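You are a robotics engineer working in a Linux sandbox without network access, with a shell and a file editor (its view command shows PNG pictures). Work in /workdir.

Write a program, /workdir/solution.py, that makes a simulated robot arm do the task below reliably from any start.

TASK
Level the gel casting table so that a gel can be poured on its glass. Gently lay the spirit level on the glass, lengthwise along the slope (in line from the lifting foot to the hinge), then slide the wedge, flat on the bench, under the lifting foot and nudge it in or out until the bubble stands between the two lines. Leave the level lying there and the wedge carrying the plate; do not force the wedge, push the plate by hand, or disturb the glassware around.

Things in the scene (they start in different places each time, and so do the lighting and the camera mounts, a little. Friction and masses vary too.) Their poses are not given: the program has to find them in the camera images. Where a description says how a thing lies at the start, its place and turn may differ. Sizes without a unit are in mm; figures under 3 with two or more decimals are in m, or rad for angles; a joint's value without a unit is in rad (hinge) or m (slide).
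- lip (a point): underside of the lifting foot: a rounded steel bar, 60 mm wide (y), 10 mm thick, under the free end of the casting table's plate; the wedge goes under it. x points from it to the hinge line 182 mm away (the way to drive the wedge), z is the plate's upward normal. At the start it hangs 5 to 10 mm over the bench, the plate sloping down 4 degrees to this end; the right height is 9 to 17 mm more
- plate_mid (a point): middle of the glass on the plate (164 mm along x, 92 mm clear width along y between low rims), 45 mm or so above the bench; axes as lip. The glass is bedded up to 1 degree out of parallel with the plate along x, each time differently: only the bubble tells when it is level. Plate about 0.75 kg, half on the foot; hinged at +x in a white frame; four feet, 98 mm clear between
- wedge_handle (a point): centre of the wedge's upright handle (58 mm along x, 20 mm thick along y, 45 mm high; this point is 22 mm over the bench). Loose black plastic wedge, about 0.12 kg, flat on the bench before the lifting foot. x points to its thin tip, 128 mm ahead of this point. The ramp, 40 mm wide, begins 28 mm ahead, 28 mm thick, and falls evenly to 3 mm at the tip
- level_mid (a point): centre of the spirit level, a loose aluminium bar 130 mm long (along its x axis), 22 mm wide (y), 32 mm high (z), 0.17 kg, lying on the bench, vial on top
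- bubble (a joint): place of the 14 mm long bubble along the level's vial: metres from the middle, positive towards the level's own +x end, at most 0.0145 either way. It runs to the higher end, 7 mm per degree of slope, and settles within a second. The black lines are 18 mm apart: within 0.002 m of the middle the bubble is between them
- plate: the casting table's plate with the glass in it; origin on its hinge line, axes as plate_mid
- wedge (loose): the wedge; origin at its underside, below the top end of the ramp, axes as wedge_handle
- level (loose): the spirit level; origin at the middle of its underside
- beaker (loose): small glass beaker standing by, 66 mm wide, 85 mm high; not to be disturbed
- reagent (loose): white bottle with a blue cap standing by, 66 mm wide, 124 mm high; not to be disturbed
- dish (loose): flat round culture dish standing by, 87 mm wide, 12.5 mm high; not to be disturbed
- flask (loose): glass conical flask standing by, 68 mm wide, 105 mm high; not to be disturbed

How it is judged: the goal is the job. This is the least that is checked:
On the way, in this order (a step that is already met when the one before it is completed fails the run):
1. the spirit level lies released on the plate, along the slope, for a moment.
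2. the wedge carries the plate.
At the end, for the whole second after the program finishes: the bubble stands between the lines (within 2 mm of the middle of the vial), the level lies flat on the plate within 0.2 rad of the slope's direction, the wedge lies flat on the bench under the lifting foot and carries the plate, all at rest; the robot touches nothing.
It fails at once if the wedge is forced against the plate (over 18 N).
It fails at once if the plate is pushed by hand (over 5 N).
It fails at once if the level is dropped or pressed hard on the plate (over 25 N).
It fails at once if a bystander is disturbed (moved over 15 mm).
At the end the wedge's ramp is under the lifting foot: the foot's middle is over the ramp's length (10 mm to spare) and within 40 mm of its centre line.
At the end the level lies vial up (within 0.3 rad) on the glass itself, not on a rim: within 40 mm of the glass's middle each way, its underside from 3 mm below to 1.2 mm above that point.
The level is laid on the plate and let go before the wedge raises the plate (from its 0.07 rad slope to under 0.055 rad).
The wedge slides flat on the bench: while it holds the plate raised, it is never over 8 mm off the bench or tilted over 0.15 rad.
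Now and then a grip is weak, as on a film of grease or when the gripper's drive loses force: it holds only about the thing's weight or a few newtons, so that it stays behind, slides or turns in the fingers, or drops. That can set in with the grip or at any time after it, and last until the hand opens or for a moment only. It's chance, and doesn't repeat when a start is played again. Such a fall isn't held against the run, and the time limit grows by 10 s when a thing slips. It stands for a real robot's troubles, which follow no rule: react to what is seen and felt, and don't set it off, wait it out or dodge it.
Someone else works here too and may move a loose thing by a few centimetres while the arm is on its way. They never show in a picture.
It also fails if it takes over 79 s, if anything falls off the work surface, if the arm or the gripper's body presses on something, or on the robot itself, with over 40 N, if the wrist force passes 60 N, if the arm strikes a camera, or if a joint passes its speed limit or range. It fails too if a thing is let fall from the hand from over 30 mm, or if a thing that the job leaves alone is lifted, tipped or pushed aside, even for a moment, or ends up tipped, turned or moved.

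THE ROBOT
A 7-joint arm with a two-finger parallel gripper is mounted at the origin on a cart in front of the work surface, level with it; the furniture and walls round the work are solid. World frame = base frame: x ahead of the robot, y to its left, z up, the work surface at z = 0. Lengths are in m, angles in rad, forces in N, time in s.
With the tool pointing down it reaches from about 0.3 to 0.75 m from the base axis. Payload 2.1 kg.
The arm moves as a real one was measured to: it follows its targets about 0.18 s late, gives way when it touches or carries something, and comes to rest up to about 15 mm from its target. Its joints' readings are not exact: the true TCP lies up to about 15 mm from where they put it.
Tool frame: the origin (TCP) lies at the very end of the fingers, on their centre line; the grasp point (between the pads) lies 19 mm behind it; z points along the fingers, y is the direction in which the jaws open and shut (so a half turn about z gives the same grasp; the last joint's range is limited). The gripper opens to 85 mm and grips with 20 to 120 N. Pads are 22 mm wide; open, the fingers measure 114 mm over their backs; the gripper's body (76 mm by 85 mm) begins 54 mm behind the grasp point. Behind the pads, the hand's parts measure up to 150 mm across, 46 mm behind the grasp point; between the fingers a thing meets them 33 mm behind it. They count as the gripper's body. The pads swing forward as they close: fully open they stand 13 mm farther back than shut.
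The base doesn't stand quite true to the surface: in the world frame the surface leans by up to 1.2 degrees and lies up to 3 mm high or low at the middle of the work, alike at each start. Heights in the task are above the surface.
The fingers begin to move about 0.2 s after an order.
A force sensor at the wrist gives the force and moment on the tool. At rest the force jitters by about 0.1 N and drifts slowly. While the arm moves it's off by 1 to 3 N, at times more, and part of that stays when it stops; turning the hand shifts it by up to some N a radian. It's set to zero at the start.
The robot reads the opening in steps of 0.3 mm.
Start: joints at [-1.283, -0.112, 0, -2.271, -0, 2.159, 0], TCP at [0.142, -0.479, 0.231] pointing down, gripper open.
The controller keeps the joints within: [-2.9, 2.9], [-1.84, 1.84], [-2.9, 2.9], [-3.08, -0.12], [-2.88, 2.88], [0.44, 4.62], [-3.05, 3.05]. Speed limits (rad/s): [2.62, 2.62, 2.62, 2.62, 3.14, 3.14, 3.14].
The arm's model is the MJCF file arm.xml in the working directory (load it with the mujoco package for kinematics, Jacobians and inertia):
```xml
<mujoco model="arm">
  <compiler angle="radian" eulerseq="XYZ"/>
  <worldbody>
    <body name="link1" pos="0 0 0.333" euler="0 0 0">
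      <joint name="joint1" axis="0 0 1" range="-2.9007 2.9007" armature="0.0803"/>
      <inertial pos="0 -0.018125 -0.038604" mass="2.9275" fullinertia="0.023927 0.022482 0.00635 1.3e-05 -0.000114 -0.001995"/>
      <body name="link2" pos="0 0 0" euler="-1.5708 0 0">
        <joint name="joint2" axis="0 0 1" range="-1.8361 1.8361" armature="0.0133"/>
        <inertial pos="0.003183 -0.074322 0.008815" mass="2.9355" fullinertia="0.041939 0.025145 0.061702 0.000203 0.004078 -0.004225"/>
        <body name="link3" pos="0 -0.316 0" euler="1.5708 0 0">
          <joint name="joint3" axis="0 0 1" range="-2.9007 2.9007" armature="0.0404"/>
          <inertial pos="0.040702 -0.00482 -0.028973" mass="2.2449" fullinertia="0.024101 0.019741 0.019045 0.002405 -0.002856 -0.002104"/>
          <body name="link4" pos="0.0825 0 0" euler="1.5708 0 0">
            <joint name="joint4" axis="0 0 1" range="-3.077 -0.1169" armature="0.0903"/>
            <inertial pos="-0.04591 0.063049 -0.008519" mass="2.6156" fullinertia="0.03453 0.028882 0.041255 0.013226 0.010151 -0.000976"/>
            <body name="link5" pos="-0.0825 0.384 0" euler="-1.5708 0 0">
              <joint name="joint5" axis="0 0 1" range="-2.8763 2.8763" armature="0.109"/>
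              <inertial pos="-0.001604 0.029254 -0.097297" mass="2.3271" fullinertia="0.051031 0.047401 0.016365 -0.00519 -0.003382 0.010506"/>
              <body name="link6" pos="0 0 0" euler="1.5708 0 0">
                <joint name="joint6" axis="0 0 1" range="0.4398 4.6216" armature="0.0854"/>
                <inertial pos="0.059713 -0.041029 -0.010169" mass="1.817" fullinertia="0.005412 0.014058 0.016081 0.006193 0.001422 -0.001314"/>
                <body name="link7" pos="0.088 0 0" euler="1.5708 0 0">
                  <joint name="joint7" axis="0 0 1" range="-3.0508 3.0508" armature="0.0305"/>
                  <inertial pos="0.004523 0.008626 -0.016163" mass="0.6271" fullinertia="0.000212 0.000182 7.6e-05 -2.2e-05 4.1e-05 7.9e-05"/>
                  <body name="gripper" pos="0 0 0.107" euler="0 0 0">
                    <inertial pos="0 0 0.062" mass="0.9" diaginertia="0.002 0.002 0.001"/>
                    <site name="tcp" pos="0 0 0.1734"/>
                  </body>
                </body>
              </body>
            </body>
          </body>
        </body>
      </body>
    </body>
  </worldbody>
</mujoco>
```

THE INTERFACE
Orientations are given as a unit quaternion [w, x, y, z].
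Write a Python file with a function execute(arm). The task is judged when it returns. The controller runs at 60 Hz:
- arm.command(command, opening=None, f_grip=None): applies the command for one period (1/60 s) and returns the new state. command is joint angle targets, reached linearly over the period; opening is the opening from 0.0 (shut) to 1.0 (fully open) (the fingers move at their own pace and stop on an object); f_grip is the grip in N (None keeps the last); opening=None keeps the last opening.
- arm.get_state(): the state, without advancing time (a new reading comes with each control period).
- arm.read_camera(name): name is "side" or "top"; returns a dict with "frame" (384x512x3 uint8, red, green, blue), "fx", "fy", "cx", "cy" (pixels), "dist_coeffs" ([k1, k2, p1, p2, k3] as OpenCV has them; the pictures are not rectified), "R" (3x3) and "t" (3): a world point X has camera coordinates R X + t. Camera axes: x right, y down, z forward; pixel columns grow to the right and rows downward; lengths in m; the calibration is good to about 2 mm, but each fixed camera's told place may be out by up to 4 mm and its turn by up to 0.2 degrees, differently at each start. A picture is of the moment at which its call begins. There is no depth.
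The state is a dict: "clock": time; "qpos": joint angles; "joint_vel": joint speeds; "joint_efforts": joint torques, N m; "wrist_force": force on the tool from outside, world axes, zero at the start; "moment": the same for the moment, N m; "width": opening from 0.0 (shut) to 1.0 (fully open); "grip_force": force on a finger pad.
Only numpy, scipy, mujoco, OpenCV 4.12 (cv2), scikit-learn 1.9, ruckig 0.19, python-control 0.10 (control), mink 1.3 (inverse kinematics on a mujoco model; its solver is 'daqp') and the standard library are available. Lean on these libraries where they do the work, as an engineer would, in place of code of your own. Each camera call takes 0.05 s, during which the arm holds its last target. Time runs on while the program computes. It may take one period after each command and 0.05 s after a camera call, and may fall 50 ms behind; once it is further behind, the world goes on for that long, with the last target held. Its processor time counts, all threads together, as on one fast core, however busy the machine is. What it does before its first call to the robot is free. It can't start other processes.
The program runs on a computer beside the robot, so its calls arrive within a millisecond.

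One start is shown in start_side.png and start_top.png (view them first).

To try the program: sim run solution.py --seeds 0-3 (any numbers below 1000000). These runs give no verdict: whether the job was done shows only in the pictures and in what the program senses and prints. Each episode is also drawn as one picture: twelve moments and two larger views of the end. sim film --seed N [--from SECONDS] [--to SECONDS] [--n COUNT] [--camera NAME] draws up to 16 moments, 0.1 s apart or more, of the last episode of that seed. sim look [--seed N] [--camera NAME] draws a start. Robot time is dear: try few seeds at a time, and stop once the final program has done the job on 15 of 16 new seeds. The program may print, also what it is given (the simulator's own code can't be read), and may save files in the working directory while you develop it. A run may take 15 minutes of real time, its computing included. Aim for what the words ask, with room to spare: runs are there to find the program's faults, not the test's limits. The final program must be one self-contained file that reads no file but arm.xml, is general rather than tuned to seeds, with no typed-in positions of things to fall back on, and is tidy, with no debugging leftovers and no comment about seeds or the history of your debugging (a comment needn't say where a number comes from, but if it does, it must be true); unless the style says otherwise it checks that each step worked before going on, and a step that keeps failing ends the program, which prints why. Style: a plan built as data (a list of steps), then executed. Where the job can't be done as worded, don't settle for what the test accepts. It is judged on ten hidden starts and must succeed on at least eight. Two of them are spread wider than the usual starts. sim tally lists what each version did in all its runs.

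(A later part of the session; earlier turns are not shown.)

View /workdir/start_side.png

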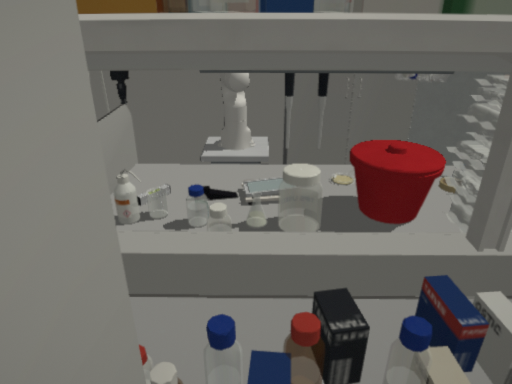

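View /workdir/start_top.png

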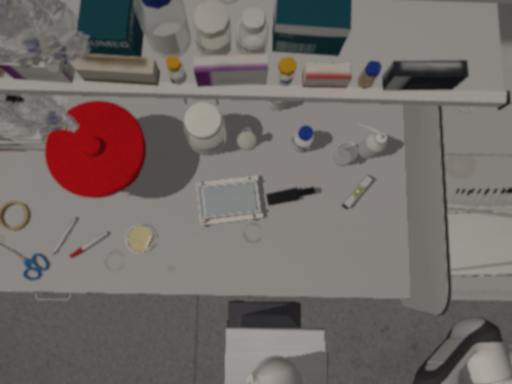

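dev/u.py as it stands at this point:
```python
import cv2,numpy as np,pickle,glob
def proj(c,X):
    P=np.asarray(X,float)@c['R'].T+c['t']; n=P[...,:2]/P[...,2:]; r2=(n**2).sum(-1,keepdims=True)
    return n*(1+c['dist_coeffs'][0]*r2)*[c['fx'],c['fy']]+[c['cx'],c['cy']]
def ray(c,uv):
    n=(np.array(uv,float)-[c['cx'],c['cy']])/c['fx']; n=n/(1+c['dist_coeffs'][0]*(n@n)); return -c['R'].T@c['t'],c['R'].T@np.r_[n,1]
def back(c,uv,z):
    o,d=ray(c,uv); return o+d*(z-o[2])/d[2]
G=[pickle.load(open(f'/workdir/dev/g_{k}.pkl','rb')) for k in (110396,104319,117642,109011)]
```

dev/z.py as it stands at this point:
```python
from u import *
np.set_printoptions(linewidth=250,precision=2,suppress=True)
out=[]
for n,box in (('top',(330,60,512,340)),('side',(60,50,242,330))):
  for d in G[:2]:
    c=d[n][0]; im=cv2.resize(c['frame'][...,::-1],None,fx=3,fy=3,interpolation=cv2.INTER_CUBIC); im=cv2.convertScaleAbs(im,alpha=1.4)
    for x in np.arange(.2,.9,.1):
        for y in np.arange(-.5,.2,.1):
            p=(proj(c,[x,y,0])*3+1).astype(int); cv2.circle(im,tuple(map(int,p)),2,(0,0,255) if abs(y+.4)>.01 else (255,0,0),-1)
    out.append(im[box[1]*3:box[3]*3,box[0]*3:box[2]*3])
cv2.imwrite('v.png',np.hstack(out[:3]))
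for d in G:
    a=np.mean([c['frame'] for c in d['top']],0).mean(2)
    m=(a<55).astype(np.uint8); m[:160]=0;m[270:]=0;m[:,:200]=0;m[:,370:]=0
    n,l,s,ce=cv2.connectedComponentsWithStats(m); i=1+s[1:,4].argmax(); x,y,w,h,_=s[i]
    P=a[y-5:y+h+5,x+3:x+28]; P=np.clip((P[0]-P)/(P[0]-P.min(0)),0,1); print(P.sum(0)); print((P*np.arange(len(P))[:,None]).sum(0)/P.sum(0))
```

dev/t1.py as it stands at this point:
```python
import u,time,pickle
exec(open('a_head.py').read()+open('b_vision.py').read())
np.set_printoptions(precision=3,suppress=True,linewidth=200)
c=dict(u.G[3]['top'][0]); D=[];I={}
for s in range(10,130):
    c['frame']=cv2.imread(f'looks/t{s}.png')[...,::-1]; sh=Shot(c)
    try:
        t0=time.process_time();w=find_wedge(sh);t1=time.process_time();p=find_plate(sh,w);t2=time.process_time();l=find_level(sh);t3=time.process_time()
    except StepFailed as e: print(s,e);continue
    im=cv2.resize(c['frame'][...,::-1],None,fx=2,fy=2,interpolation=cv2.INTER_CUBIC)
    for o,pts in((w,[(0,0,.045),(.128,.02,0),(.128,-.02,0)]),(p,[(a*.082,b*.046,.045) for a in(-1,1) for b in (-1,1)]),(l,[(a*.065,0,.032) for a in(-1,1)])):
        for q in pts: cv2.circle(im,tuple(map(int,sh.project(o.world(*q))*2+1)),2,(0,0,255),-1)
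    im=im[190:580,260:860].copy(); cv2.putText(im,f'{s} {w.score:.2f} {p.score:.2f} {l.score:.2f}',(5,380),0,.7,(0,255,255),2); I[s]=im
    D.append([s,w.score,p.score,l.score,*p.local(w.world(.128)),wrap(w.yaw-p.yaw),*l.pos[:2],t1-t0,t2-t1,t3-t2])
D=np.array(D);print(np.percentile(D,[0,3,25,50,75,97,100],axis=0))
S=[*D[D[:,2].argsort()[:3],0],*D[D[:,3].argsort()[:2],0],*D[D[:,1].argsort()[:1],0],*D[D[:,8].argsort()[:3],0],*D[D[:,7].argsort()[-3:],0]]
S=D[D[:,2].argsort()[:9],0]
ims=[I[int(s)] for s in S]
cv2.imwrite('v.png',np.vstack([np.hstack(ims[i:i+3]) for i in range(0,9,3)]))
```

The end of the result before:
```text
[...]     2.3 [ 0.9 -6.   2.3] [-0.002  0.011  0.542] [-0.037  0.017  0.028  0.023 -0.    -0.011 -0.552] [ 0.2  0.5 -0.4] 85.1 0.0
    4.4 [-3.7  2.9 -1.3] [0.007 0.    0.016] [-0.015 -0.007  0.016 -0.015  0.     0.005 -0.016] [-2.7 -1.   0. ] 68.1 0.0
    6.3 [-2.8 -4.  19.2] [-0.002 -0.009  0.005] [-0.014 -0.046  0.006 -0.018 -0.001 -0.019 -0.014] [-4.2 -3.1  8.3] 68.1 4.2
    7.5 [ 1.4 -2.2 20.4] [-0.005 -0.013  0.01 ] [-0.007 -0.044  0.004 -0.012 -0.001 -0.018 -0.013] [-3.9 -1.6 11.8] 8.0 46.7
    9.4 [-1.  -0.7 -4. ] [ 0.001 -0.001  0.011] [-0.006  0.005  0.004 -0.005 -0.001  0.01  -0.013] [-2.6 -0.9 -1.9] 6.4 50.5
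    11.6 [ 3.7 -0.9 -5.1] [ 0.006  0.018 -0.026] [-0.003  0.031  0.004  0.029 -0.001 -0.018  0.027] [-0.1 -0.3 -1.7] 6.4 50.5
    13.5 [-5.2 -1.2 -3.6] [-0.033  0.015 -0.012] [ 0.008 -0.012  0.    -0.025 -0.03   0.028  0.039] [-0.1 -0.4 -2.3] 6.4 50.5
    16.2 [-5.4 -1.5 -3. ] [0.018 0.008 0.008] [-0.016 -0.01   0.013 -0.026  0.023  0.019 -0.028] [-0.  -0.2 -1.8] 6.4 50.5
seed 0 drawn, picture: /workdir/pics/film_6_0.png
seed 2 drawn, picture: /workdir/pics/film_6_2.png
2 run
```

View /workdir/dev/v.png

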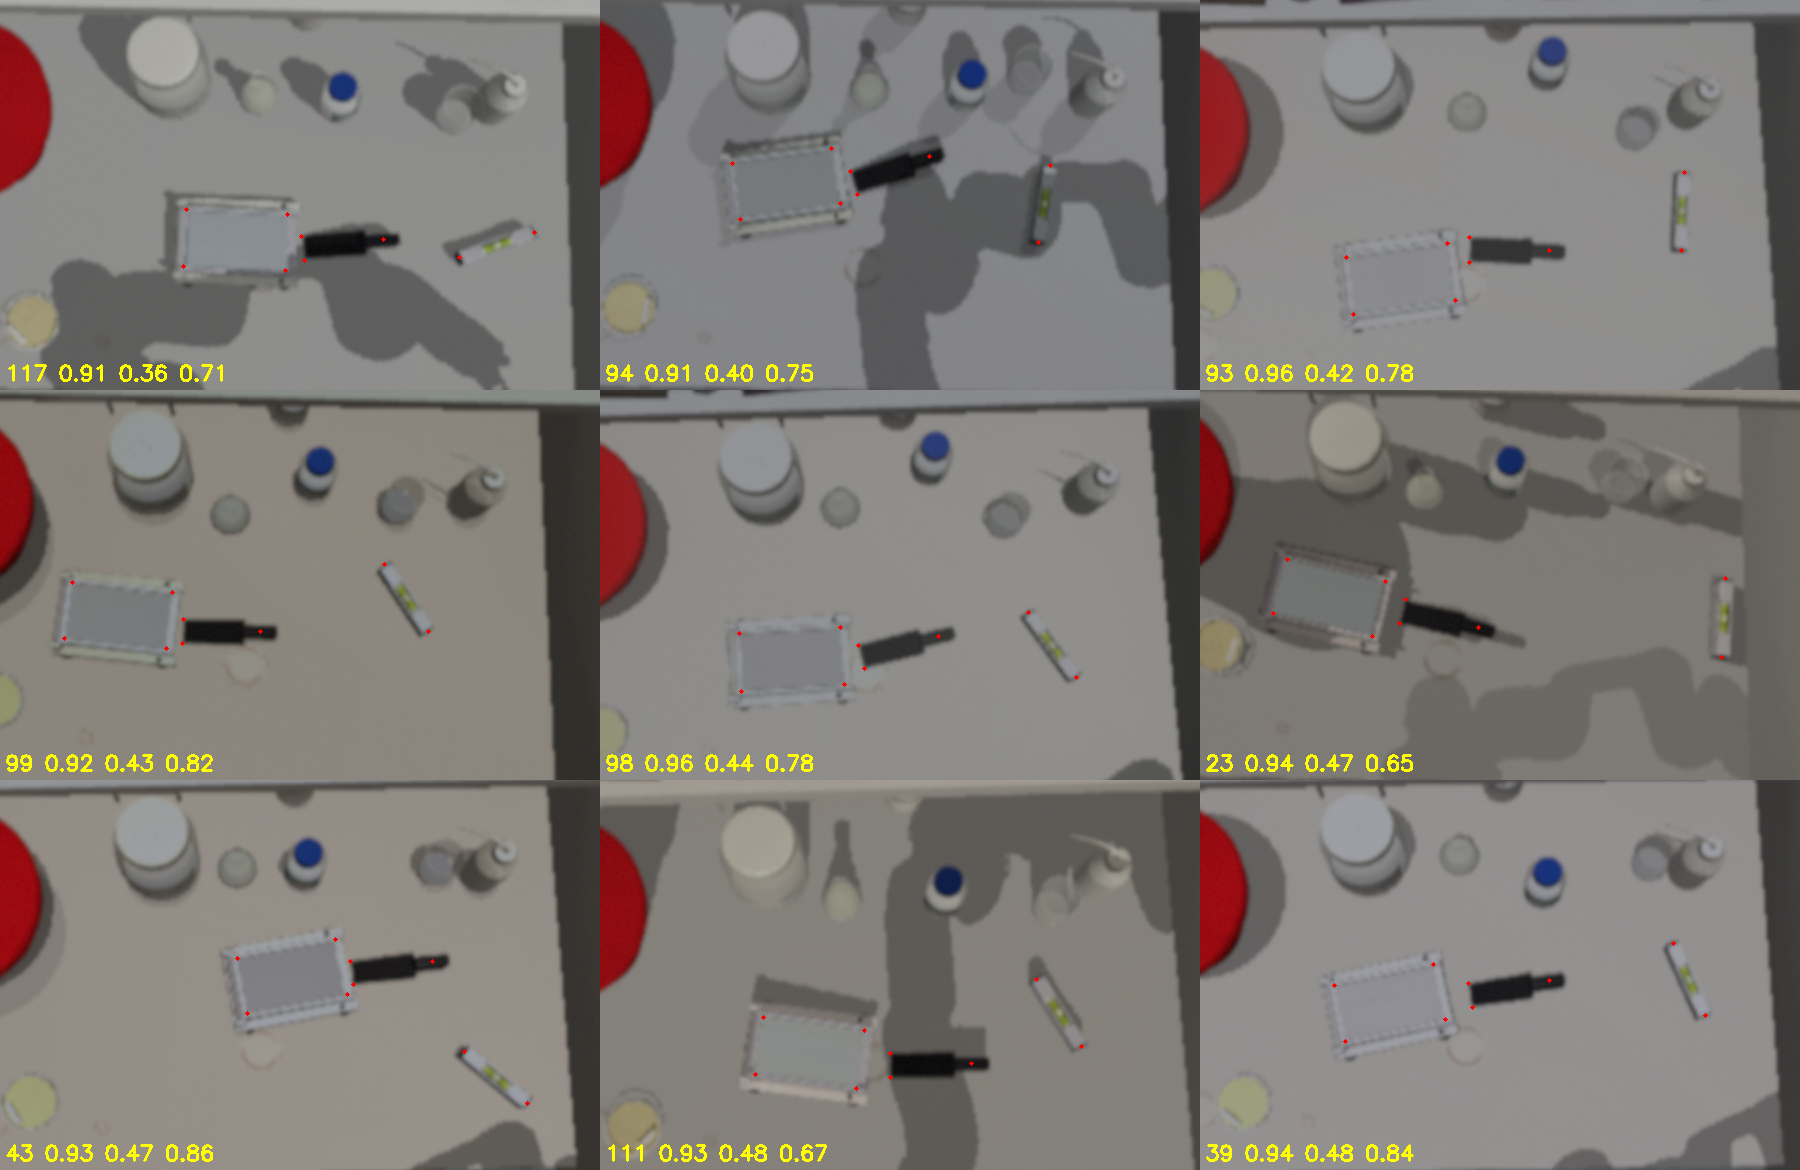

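```bash
cd /workdir/dev; cat > z.py <<'E'
from u import *
exec(open('e1.py').read())
rows=[]
for f in sorted(glob.glob('e1_*.pkl')):
    L,S=pickle.load(open(f,'rb'))
    for k in (0,1):
        r=[]
        for n in ('hover','down','grip','show','tilt','plate'):
            c=S[n][k];p=fk(S[n][2]['qpos'])[0];uv=proj(c,p);x,y=uv.astype(int)
            im=cv2.convertScaleAbs(cv2.resize(c['frame'][y-45:y+35,x-40:x+40,::-1],None,fx=4,fy=4,interpolation=cv2.INTER_CUBIC),alpha=1.3)
            cv2.circle(im,tuple(map(int,(uv-[x-40,y-45])*4+2)),2,(0,0,255),-1);r.append(im)
        rows.append(np.hstack(r))
cv2.imwrite('v.png',np.vstack(rows))
import importlib;print(importlib.util.find_spec('matplotlib'))
np.set_printoptions(precision=3,suppress=True,linewidth=200)
L,S=pickle.load(open(sorted(glob.glob('e1_*.pkl'))[0],'rb'))
for q,s in L[255:560:6]: print(round(s['clock'],2),fk(q)[0],fk(s['qpos'])[0],s['wrist_force'].round(1),s['moment'].round(2),round(s['width']*85,1),round(s['grip_force'],1))
E
python3 z.py
```

View /workdir/dev/v.png

```text
Traceback (most recent call last):
  File "/workdir/dev/z.py", line 2, in <module>
    exec(open('e1.py').read())
    ~~~~^^^^^^^^^^^^^^^^^^^^^^
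  File "<string>", line 267, in <module>
ValueError: ParseXML: Error opening file 'arm.xml'
```

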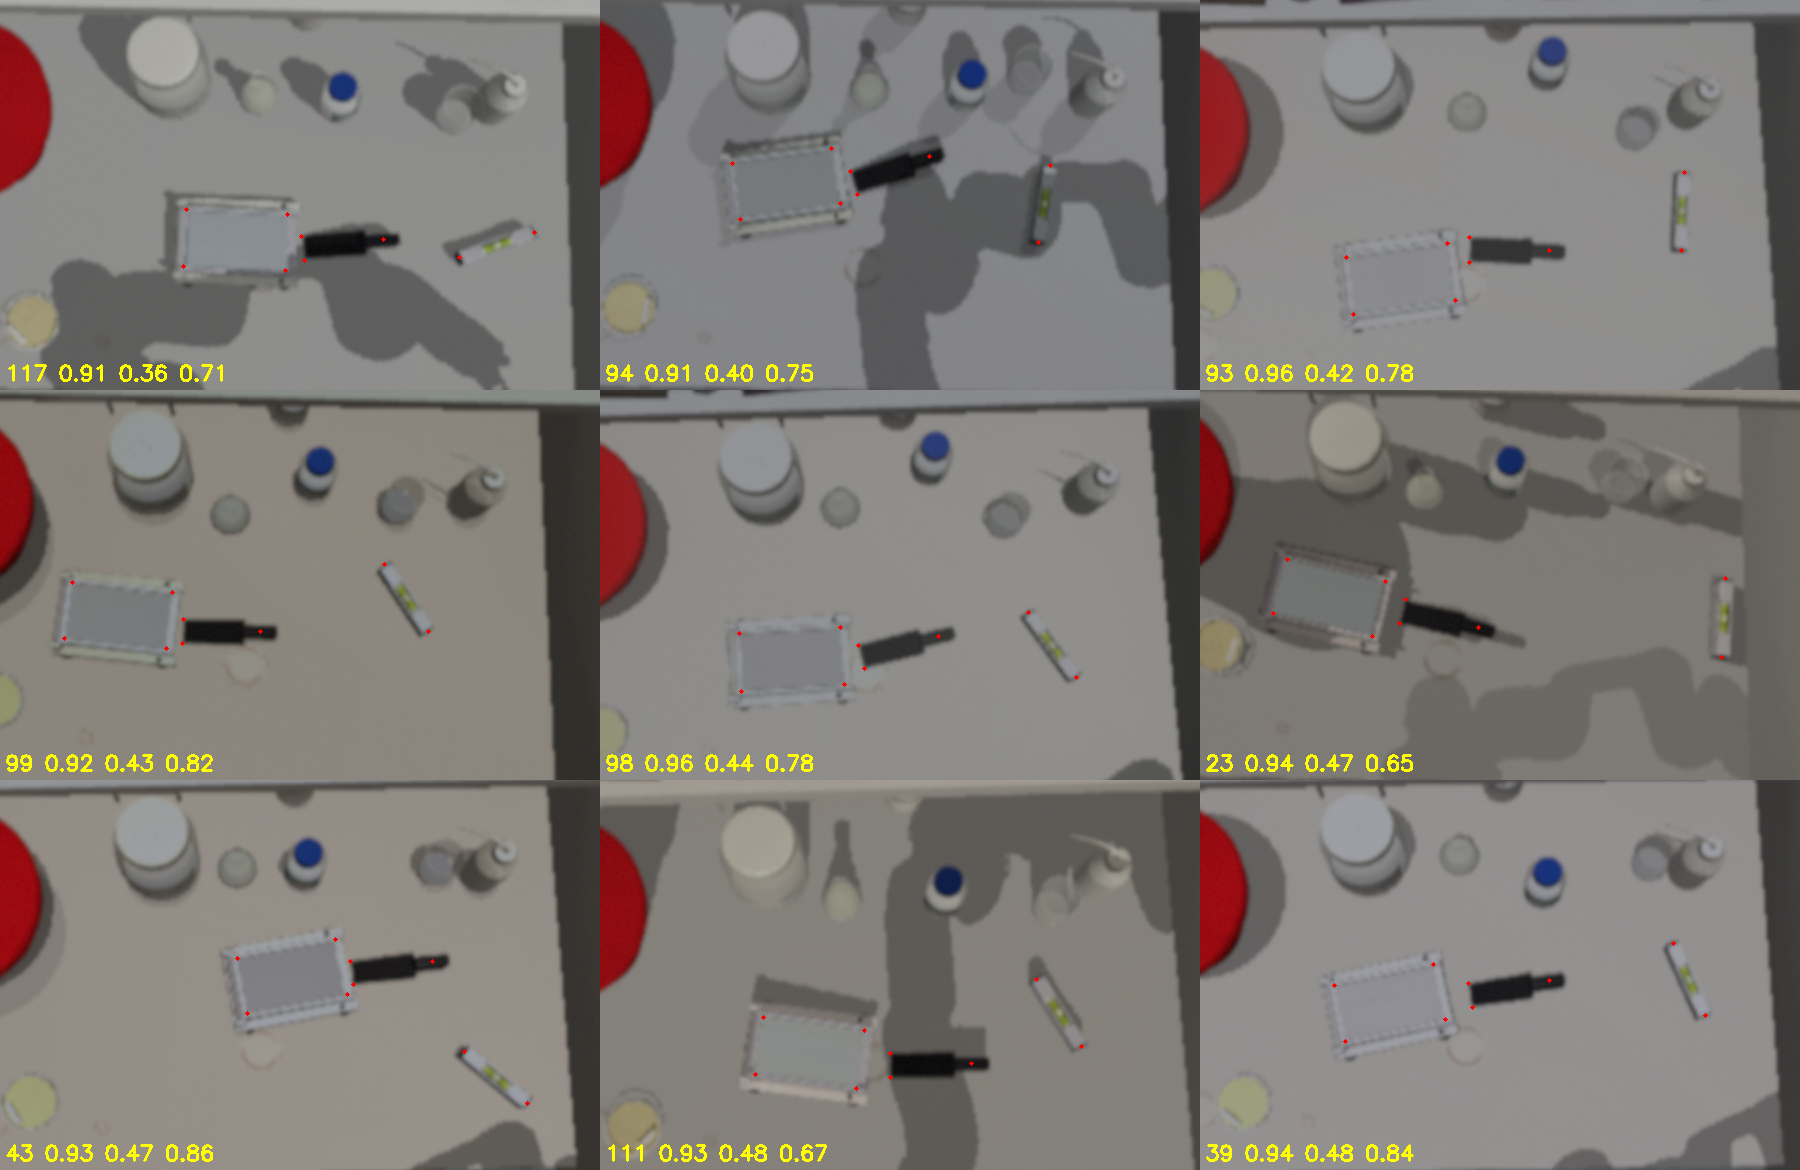

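```bash
cd /workdir/dev; ln -s ../arm.xml .; python3 z.py
```

View /workdir/dev/v.png

```text
4.58 [ 0.534 -0.266  0.08 ] [ 0.53  -0.263  0.079] [  5.9 -10.7  -0.4] [-0.47 -0.21  0.06] 68.1 0.0
4.67 [ 0.534 -0.266  0.078] [ 0.53  -0.263  0.079] [  5.9 -10.7  -0.4] [-0.46 -0.22  0.08] 68.1 0.0
4.78 [ 0.534 -0.266  0.072] [ 0.53  -0.263  0.079] [  5.8 -10.8  -0.3] [-0.47 -0.22  0.07] 68.1 0.0
4.88 [ 0.534 -0.266  0.062] [ 0.53  -0.263  0.078] [  6.  -11.2   0.1] [-0.46 -0.23  0.06] 68.1 0.0
4.97 [ 0.534 -0.266  0.05 ] [ 0.529 -0.263  0.074] [  6.  -11.2   0.4] [-0.47 -0.21  0.07] 68.1 0.0
5.08 [ 0.534 -0.266  0.038] [ 0.529 -0.263  0.066] [  6.  -11.4  -0.8] [-0.49 -0.23  0.08] 68.1 0.0
5.17 [ 0.534 -0.266  0.026] [ 0.529 -0.263  0.054] [  5.7 -12.7  -0.8] [-0.49 -0.22  0.07] 68.1 0.0
5.28 [ 0.534 -0.266  0.018] [ 0.529 -0.262  0.04 ] [  6.  -11.9  -0.7] [-0.51 -0.24  0.06] 68.1 0.0
5.38 [ 0.534 -0.266  0.013] [ 0.528 -0.262  0.027] [  5.8 -10.6  -0.7] [-0.48 -0.23  0.08] 68.1 0.0
5.47 [ 0.534 -0.266  0.012] [ 0.527 -0.261  0.018] [  5.7 -10.9  -0.8] [-0.48 -0.24  0.07] 68.1 0.0
5.58 [ 0.534 -0.266  0.012] [ 0.527 -0.261  0.013] [  5.7 -10.9  -0.7] [-0.49 -0.23  0.07] 68.1 0.0
5.67 [ 0.534 -0.266  0.012] [ 0.527 -0.261  0.012] [  6.  -10.8  -0.3] [-0.47 -0.21  0.08] 68.1 0.0
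5.78 [ 0.534 -0.266  0.012] [ 0.527 -0.261  0.012] [  6.  -11.1  -0.1] [-0.48 -0.23  0.08] 68.1 0.0
5.88 [ 0.534 -0.266  0.012] [ 0.528 -0.262  0.013] [  6.  -11.   -0.1] [-0.48 -0.23  0.08] 68.1 0.0
5.97 [ 0.534 -0.266  0.012] [ 0.528 -0.262  0.013] [  6.  -10.9  -0.3] [-0.49 -0.23  0.07] 68.1 0.0
6.08 [ 0.534 -0.266  0.012] [ 0.528 -0.262  0.013] [  5.9 -10.9  -0.4] [-0.49 -0.23  0.08] 68.1 0.0
6.17 [ 0.534 -0.266  0.012] [ 0.528 -0.262  0.013] [  6.  -10.8  -0.4] [-0.48 -0.24  0.08] 68.1 0.0
6.28 [ 0.534 -0.266  0.012] [ 0.528 -0.262  0.013] [  6.  -10.8  -0.3] [-0.48 -0.23  0.07] 68.1 0.0
6.47 [ 0.534 -0.266  0.012] [ 0.528 -0.262  0.013] [  5.9 -10.7  -0.3] [-0.49 -0.22  0.08] 68.1 0.0
6.58 [ 0.534 -0.266  0.012] [ 0.528 -0.262  0.013] [  5.9 -10.8  -0.4] [-0.48 -0.22  0.08] 68.1 0.0
6.67 [ 0.534 -0.266  0.012] [ 0.528 -0.262  0.013] [  5.9 -10.8  -0.4] [-0.48 -0.23  0.07] 59.8 0.0
6.78 [ 0.534 -0.266  0.012] [ 0.528 -0.262  0.013] [  5.7 -11.3  -0.3] [-0.52 -0.21  0.06] 45.1 0.2
6.88 [ 0.534 -0.266  0.012] [ 0.529 -0.263  0.013] [  6.1 -11.8   0.6] [-0.71 -0.22  0.07] 29.9 0.4
6.97 [ 0.534 -0.266  0.012] [ 0.529 -0.264  0.015] [  6.2 -11.1  -0.5] [-0.49 -0.29  0.06] 20.9 60.9
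7.08 [ 0.534 -0.266  0.012] [ 0.529 -0.263  0.014] [  5.9 -10.9  -1.8] [-0.5  -0.22  0.08] 20.9 60.9
7.17 [ 0.534 -0.266  0.012] [ 0.529 -0.263  0.014] [  5.6 -10.8   1.9] [-0.55 -0.14  0.07] 20.9 61.5
7.28 [ 0.534 -0.266  0.012] [ 0.529 -0.263  0.014] [  5.8 -11.    0.3] [-0.55 -0.17  0.07] 20.9 61.4
7.38 [ 0.534 -0.266  0.012] [ 0.529 -0.263  0.014] [  6.  -11.    0.2] [-0.56 -0.17  0.07] 20.9 61.4
7.47 [ 0.534 -0.266  0.012] [ 0.529 -0.263  0.014] [  5.9 -11.    0.2] [-0.55 -0.17  0.06] 20.9 61.4
7.67 [ 0.534 -0.266  0.012] [ 0.529 -0.263  0.014] [  5.8 -11.    0.3] [-0.56 -0.17  0.07] 20.9 61.4
7.78 [ 0.534 -0.266  0.015] [ 0.529 -0.263  0.014] [  5.8 -11.    0.3] [-0.56 -0.18  0.07] 20.9 61.4
7.88 [ 0.534 -0.266  0.022] [ 0.529 -0.263  0.014] [  5.4 -10.7  -0.2] [-0.51 -0.07  0.08] 20.9 61.4
7.97 [ 0.534 -0.266  0.032] [ 0.53  -0.263  0.014] [  5.5 -10.8  -2.6] [-0.5  -0.21  0.08] 20.9 61.2
8.07 [ 0.534 -0.266  0.046] [ 0.531 -0.264  0.017] [  5.9 -10.2  -3.1] [-0.49 -0.22  0.08] 20.9 61.2
8.18 [ 0.534 -0.266  0.061] [ 0.532 -0.264  0.024] [  5.2 -10.2  -2.9] [-0.5  -0.22  0.06] 20.9 61.2
8.28 [ 0.534 -0.266  0.074] [ 0.534 -0.265  0.037] [  6.3 -10.9  -2.8] [-0.5  -0.23  0.06] 20.9 61.2
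8.38 [ 0.534 -0.266  0.083] [ 0.535 -0.266  0.053] [  5.7 -12.2  -1.9] [-0.49 -0.2   0.07] 20.9 61.2
8.47 [ 0.534 -0.266  0.089] [ 0.535 -0.266  0.068] [  5.1 -11.3  -0.8] [-0.5  -0.22  0.06] 20.9 61.2
8.57 [ 0.534 -0.266  0.09 ] [ 0.535 -0.266  0.079] [  6.2 -11.1  -1.9] [-0.48 -0.21  0.07] 20.9 61.2
8.68 [ 0.534 -0.266  0.09 ] [ 0.535 -0.266  0.085] [  6.  -11.2  -1.6] [-0.5  -0.2   0.09] 20.9 61.2
8.78 [ 0.534 -0.266  0.09 ] [ 0.534 -0.266  0.086] [  6.7 -11.   -1.9] [-0.5  -0.22  0.08] 20.9 61.2
8.88 [ 0.534 -0.266  0.09 ] [ 0.534 -0.266  0.086] [  5.9 -10.9  -2.5] [-0.49 -0.21  0.08] 20.9 61.2
8.97 [ 0.534 -0.266  0.09 ] [ 0.534 -0.265  0.086] [  6.  -11.1  -1.9] [-0.48 -0.21  0.07] 20.9 61.2
9.07 [ 0.534 -0.266  0.09 ] [ 0.534 -0.266  0.086] [  6.  -10.9  -1.9] [-0.5  -0.22  0.07] 20.9 61.2
9.18 [ 0.534 -0.266  0.09 ] [ 0.534 -0.265  0.086] [  5.9 -10.9  -2. ] [-0.49 -0.21  0.07] 20.9 61.2
9.28 [ 0.534 -0.266  0.09 ] [ 0.534 -0.265  0.086] [  5.9 -10.8  -2. ] [-0.5  -0.2   0.07] 20.9 61.2
9.38 [ 0.534 -0.266  0.09 ] [ 0.534 -0.265  0.086] [  6.  -10.9  -2. ] [-0.5  -0.21  0.07] 20.9 61.2
9.57 [ 0.534 -0.266  0.09 ] [ 0.534 -0.265  0.086] [  6.  -10.9  -2.1] [-0.5  -0.22  0.08] 20.9 61.2
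9.68 [ 0.532 -0.265  0.09 ] [ 0.534 -0.265  0.086] [  5.9 -11.1  -1.9] [-0.5  -0.2   0.07] 20.9 61.2
9.78 [ 0.529 -0.26   0.091] [ 0.534 -0.265  0.086] [  5.8 -11.1  -2. ] [-0.52 -0.2   0.07] 20.9 61.2
9.88 [ 0.522 -0.253  0.093] [ 0.535 -0.263  0.086] [  5.9 -10.8  -1.6] [-0.53 -0.25  0.08] 20.9 61.2
```

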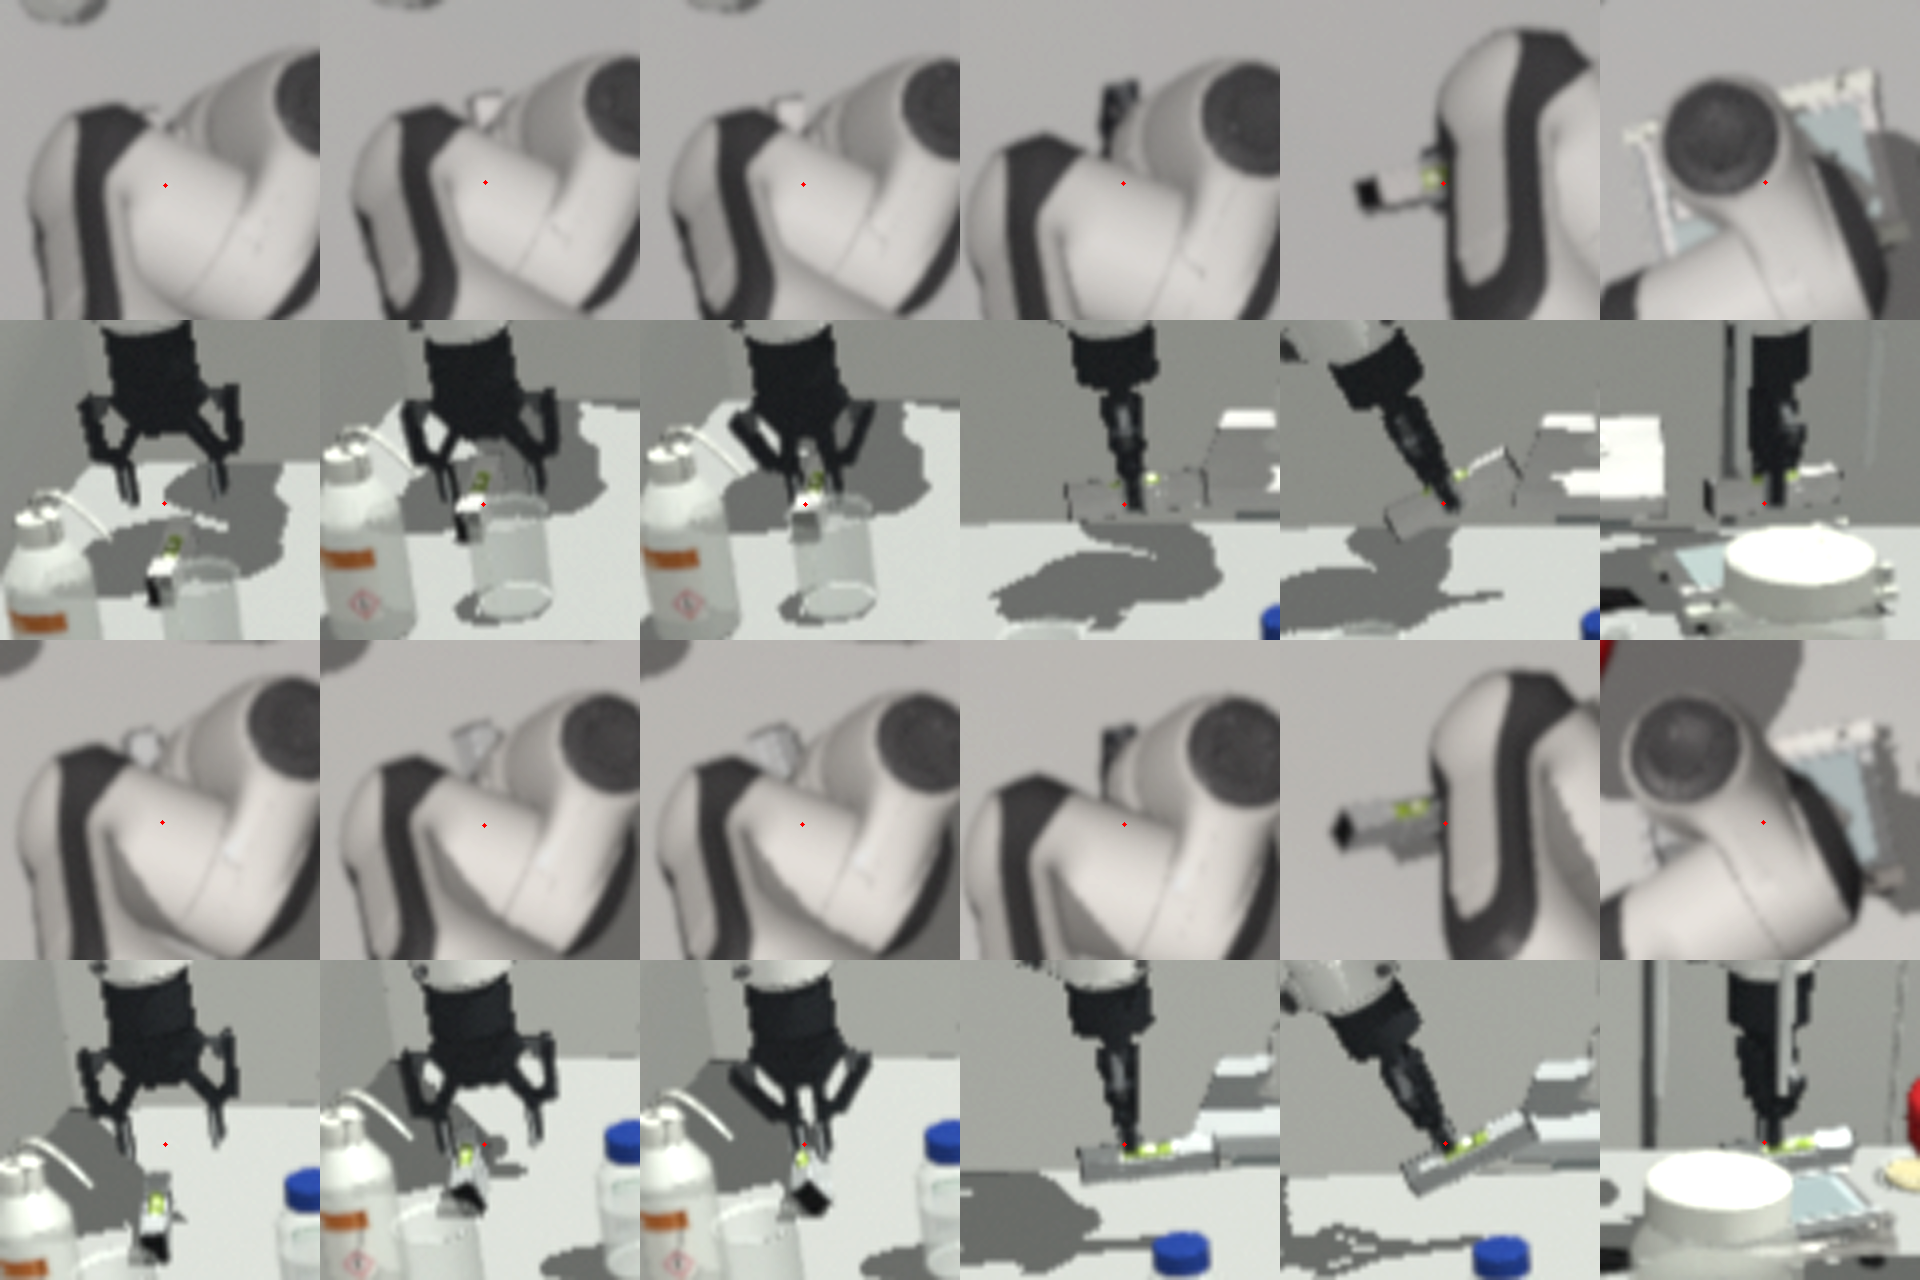

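```bash
cd /workdir/dev; cat > z.py <<'E'
import u,time,pickle
exec(open('a_head.py').read()+open('b_vision.py').read())
np.set_printoptions(precision=2,suppress=True,linewidth=200)
a=np.mean([c['frame'] for c in u.G[1]['top']],0).mean(2);o=[]
for r in range(200,260,2):
    x=np.arange(404,423);f=least_squares(lambda p:p[0]+p[1]*ndtr((x-p[2])/p[3])-a[r,x],[130,-60,413,1]);o.append(f.x[2:])
print(np.array(o).T)
c=dict(u.G[3]['top'][0]);DATA=[]
for s in range(10,130):
    c['frame']=cv2.imread(f'looks/t{s}.png')[...,::-1]; sh=Shot(c);l=find_level(sh)
    col,row=np.round(sh.project(l.world(z=.032))).astype(int)
    px=[(i,j) for i in range(col-15,col+16) for j in range(row-15,row+16)]
    xy=np.array([l.local(sh.point_at(p,.032)) for p in px])*1e3;v=np.array([sh.rgb[j,i] for i,j in px]);k=(abs(xy[:,0])<38)&(abs(xy[:,1])<9)
    DATA.append((xy[k],v[k],l,l.local(sh.eye)/1.45))
def band(x,h,s):return ndtr((x+h)/s)-ndtr((x-h)/s)
def res(p,g,xy,v):
    s,vl,vw,nl,bl,bw,lp=g;x=xy[:,0]-p[0];y=xy[:,1]-p[1]-p[3]*x
    B=np.stack([x*0+1,ndtr((y-11)/s),ndtr((-y-11)/s),band(x,nl,s)*band(y,11,s),band(x,vl,s)*band(y,vw,s),(band(x-lp,.6,s)+band(x+lp,.6,s))*band(y,vw,s),band(x-p[2],bl,s)*band(y,bw,s)],1)
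    co=np.linalg.lstsq(B,v,rcond=None)[0];res.co=co
    return (B@co-v).ravel()/v.mean()
g=np.array([3.3,23,6,27,6,3.5,9.])
for it in range(3):
    P=[least_squares(res,[0,0,0,0],args=(g,d[0],d[1])).x for d in DATA]
    f=least_squares(lambda g:np.concatenate([res(p,g,d[0],d[1]) for p,d in zip(P,DATA)]),g);g=f.x;P=np.array(P);print(g,f.fun.std(),P.mean(0),P.std(0),abs(P).max(0))
C=[]
for p,d in zip(P,DATA): res(p,g,d[0],d[1]);C.append(res.co/res.co[0])
print(np.median(C,0),np.std(C,0));print(np.polyfit([d[3][0] for d in DATA],P[:,2],1))
pickle.dump([(d[0],d[1],d[2].yaw) for d in DATA],open('bench_vials.pkl','wb'))
E
OMP_NUM_THREADS=1 python3 z.py
```

```bash
cd /workdir/dev; cat > z2.py <<'E'
import glob
exec(open('e1.py').read())
np.set_printoptions(precision=2,suppress=True,linewidth=200)
L,S=pickle.load(open(sorted(glob.glob('e1_*.pkl'))[0],'rb'))
for dl in (0,1,2,3,4,5):
    A=[];b=[];V=[]
    for i in range(200,len(L)):
        s=L[i][1];e=L[i-dl][0]-s['qpos'];v=s['joint_vel'];J=fk(s['qpos'])[2];Dt.qvel[:]=0;mujoco.mj_forward(M,Dt)
        A.append(np.c_[np.diag(e),J[:3].T@J[:3]@e,J[3:].T@J[3:]@e,-np.diag(v),-J[:3].T@J[:3]@v,-J[3:].T@J[3:]@v]);b.append(s['joint_efforts']-Dt.qfrc_bias);V.append(v)
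    x=np.linalg.lstsq(np.vstack(A),np.concatenate(b),rcond=None)[0];print(dl,x,(np.vstack(A)@x-np.concatenate(b)).std(),np.std(b))
print(np.abs([l[1]['joint_vel'] for l in L]).max(0))
E
python3 z2.py
```

```text
[[408.96 409.64 409.78 409.77 409.77 409.77 409.78 410.34 410.75 410.76 410.76 410.77 410.76 410.79 411.35 411.75 411.76 411.76 411.75 411.75 411.96 412.66 412.76 412.77 412.75 412.76 412.76 412.95
  413.64 413.75]
 [  0.97   0.95   0.88   0.88   0.89   0.88   0.88   1.01   0.89   0.87   0.89   0.88   0.89   0.9    1.     0.89   0.89   0.89   0.9    0.9    0.97   0.96   0.91   0.9    0.9    0.9    0.91   0.98
    0.97   0.88]]
[ 4.24 22.23  5.51 25.17  5.52  0.    9.28] 0.03148555124996331 [ 0.35 -0.04 -0.09  0.  ] [0.68 0.63 0.48 0.02] [2.19 2.87 1.47 0.21]
[ 4.22 22.2   5.41 25.02  5.58  0.    9.37] 0.031158469687097318 [ 0.33  0.01 -0.06  0.  ] [0.66 0.78 0.4  0.03] [2.17 3.17 1.12 0.25]
[ 4.21 22.2   5.4  25.01  5.59  0.    9.38] 0.031156953292016083 [ 0.32  0.02 -0.05  0.  ] [0.66 0.79 0.4  0.03] [2.17 3.22 1.11 0.25]
[[   1.      1.      1.  ]
 [  -0.14   -0.15   -0.16]
 [  -0.34   -0.31   -0.4 ]
 [  -0.28   -0.29   -0.16]
 [   0.11    0.28   -0.68]
 [  -1.18   -1.34   -0.22]
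 [ 999.44  337.44 3643.67]] [[  0.     0.     0.  ]
 [  0.21   0.2    0.29]
 [  0.21   0.21   0.24]
 [  0.06   0.05   0.07]
 [  0.09   0.08   0.15]
 [  0.25   0.26   0.29]
 [390.62 354.82 539.72]]
[0.96 0.08]
```

```text
0 [ 55.2   39.16  22.65  16.13  26.28  24.25   5.62 212.33   3.85  10.28   6.56  -8.55   3.88   3.84   3.44   1.07  29.36   0.73] 0.312575930932346 1.0094875922783533
1 [ 62.56  42.64  21.05  17.73  28.29  27.01   6.35 233.33   4.41  10.64   7.19  -9.16   4.39   3.88   3.58   1.15  29.28   0.8 ] 0.27416168735600954 1.0094875922783533
2 [ 69.05  46.3   19.59  18.79  29.86  29.71   7.01 255.62   4.6   10.62   7.77  -9.82   4.72   3.78   3.61   1.19  28.76   0.76] 0.24472452613321471 1.0094875922783533
3 [ 73.9   49.99  18.43  18.97  30.97  32.23   7.54 278.42   4.2   10.14   8.23 -10.51   4.78   3.57   3.5    1.18  27.68   0.6 ] 0.233904890173882 1.0094875922783533
4 [ 76.7   53.47  17.63  18.04  31.63  34.4    7.88 300.52   3.24   9.24   8.5  -11.3    4.55   3.26   3.25   1.12  25.91   0.34] 0.24710370822249647 1.0094875922783533
5 [ 77.56  56.36  17.09  15.95  31.93  36.04   8.06 320.48   1.97   8.01   8.5  -12.3    4.03   2.87   2.85   1.01  23.36   0.07] 0.28012437963792375 1.0094875922783533
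[1.16 1.12 0.08 0.56 0.62 0.99 2.  ]
```

```bash
cd /workdir/dev; cat > z2.py <<'E'
import glob
exec(open('e1.py').read())
np.set_printoptions(precision=3,suppress=True,linewidth=200)
L,S=pickle.load(open(sorted(glob.glob('e1_*.pkl'))[0],'rb'))
Q=np.array([l[1]['qpos'] for l in L]);C=np.array([l[0] for l in L]);V=np.array([l[1]['joint_vel'] for l in L]);A=np.gradient(V,axis=0)*60
Js=[];MA=[]
for q,a in zip(Q,A):
    Js.append(fk(q)[2]);mujoco.mj_forward(M,Dt);r=np.zeros(7);mujoco.mj_mulM(M,Dt,r,a);MA.append(r)
Js=np.array(Js);MA=np.array(MA);Kq=np.array([40,30,50,25,35,25,10.])
for dl in range(5):
    X=[];y=[]
    for i in range(200,len(L)):
        e=C[i-dl]-Q[i];v=V[i];J=Js[i];k=abs(v)>.02
        X.append(np.c_[J[:3].T@J[:3]@e,J[3:].T@J[3:]@e,-np.diag(v),-J[:3].T@J[:3]@v,-J[3:].T@J[3:]@v,-np.diag(np.sign(v)),-MA[i]][k]);y.append(-(Kq*e)[k])
    X=np.vstack(X);y=np.concatenate(y);x=np.linalg.lstsq(X,y,rcond=None)[0];print(dl,x,(X@x-y).std(),y.std())
for i in (260,368,540,668,775,930):
    J=Js[i];print([(np.diag(Kq)+J.T@np.diag([k]*3+[15]*3)@J)@(C[i]-Q[i]) for k in (400,750)])
E
python3 z2.py
```

```text
0 [55.729 -3.179  8.346  6.831 -6.475  7.133  5.8    4.139  2.113  2.317 -0.643  0.325  0.658  0.591  0.632  0.935  0.34   0.155  0.534] 0.3799820595223184 2.4978654334144803
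1 [50.927 -2.95   7.76   6.633 -4.477  6.837  5.322  3.798  1.952  0.804 -0.527  0.296  0.61   0.57   0.611  0.909  0.341  0.151  0.451] 0.33347598409903817 2.3326138741939793
2 [44.333 -2.796  7.166  6.396 -2.364  6.516  4.824  3.452  1.785 -0.813 -0.432  0.271  0.564  0.544  0.584  0.885  0.34   0.149  0.37 ] 0.2949870632839974 2.16661496116734
3 [36.689 -2.773  6.562  6.118 -0.277  6.174  4.312  3.103  1.614 -2.351 -0.367  0.251  0.523  0.519  0.554  0.861  0.34   0.148  0.294] 0.2654466292163244 2.0002595753265444
4 [28.868 -2.903  5.943  5.802  1.63   5.812  3.788  2.746  1.44  -3.656 -0.329  0.236  0.487  0.498  0.524  0.84   0.338  0.145  0.225] 0.2454525272429447 1.8340295560366975
[array([ 0.106, -0.074, -1.36 ,  1.306,  0.066,  0.527,  0.399]), array([-0.138, -0.381, -1.624,  2.082,  0.018,  0.971,  0.399])]
[array([ 0.043, -0.584, -1.44 ,  2.111,  0.069,  1.164,  0.384]), array([-0.269, -1.263, -1.789,  3.448,  0.026,  1.863,  0.384])]
[array([ 0.395, -1.166, -0.921,  0.632, -0.028, -0.149,  0.124]), array([ 0.29 , -2.003, -1.03 ,  1.17 , -0.048, -0.047,  0.124])]
[array([ 0.141, -1.691, -0.831, -0.402,  0.176,  0.172, -0.799]), array([-0.282, -2.275, -1.266, -0.416,  0.084, -0.048, -0.799])]
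[array([ 0.773, -0.612,  1.109,  1.581,  1.695, -0.572, -0.648]), array([ 1.461, -1.435,  1.87 ,  2.55 ,  2.082, -0.368, -0.648])]
Traceback (most recent call last):
  File "/workdir/dev/z2.py", line 17, in <module>
    J=Js[i];print([(np.diag(Kq)+J.T@np.diag([k]*3+[15]*3)@J)@(C[i]-Q[i]) for k in (400,750)])
      ~~^^^
IndexError: index 930 is out of bounds for axis 0 with size 924
```

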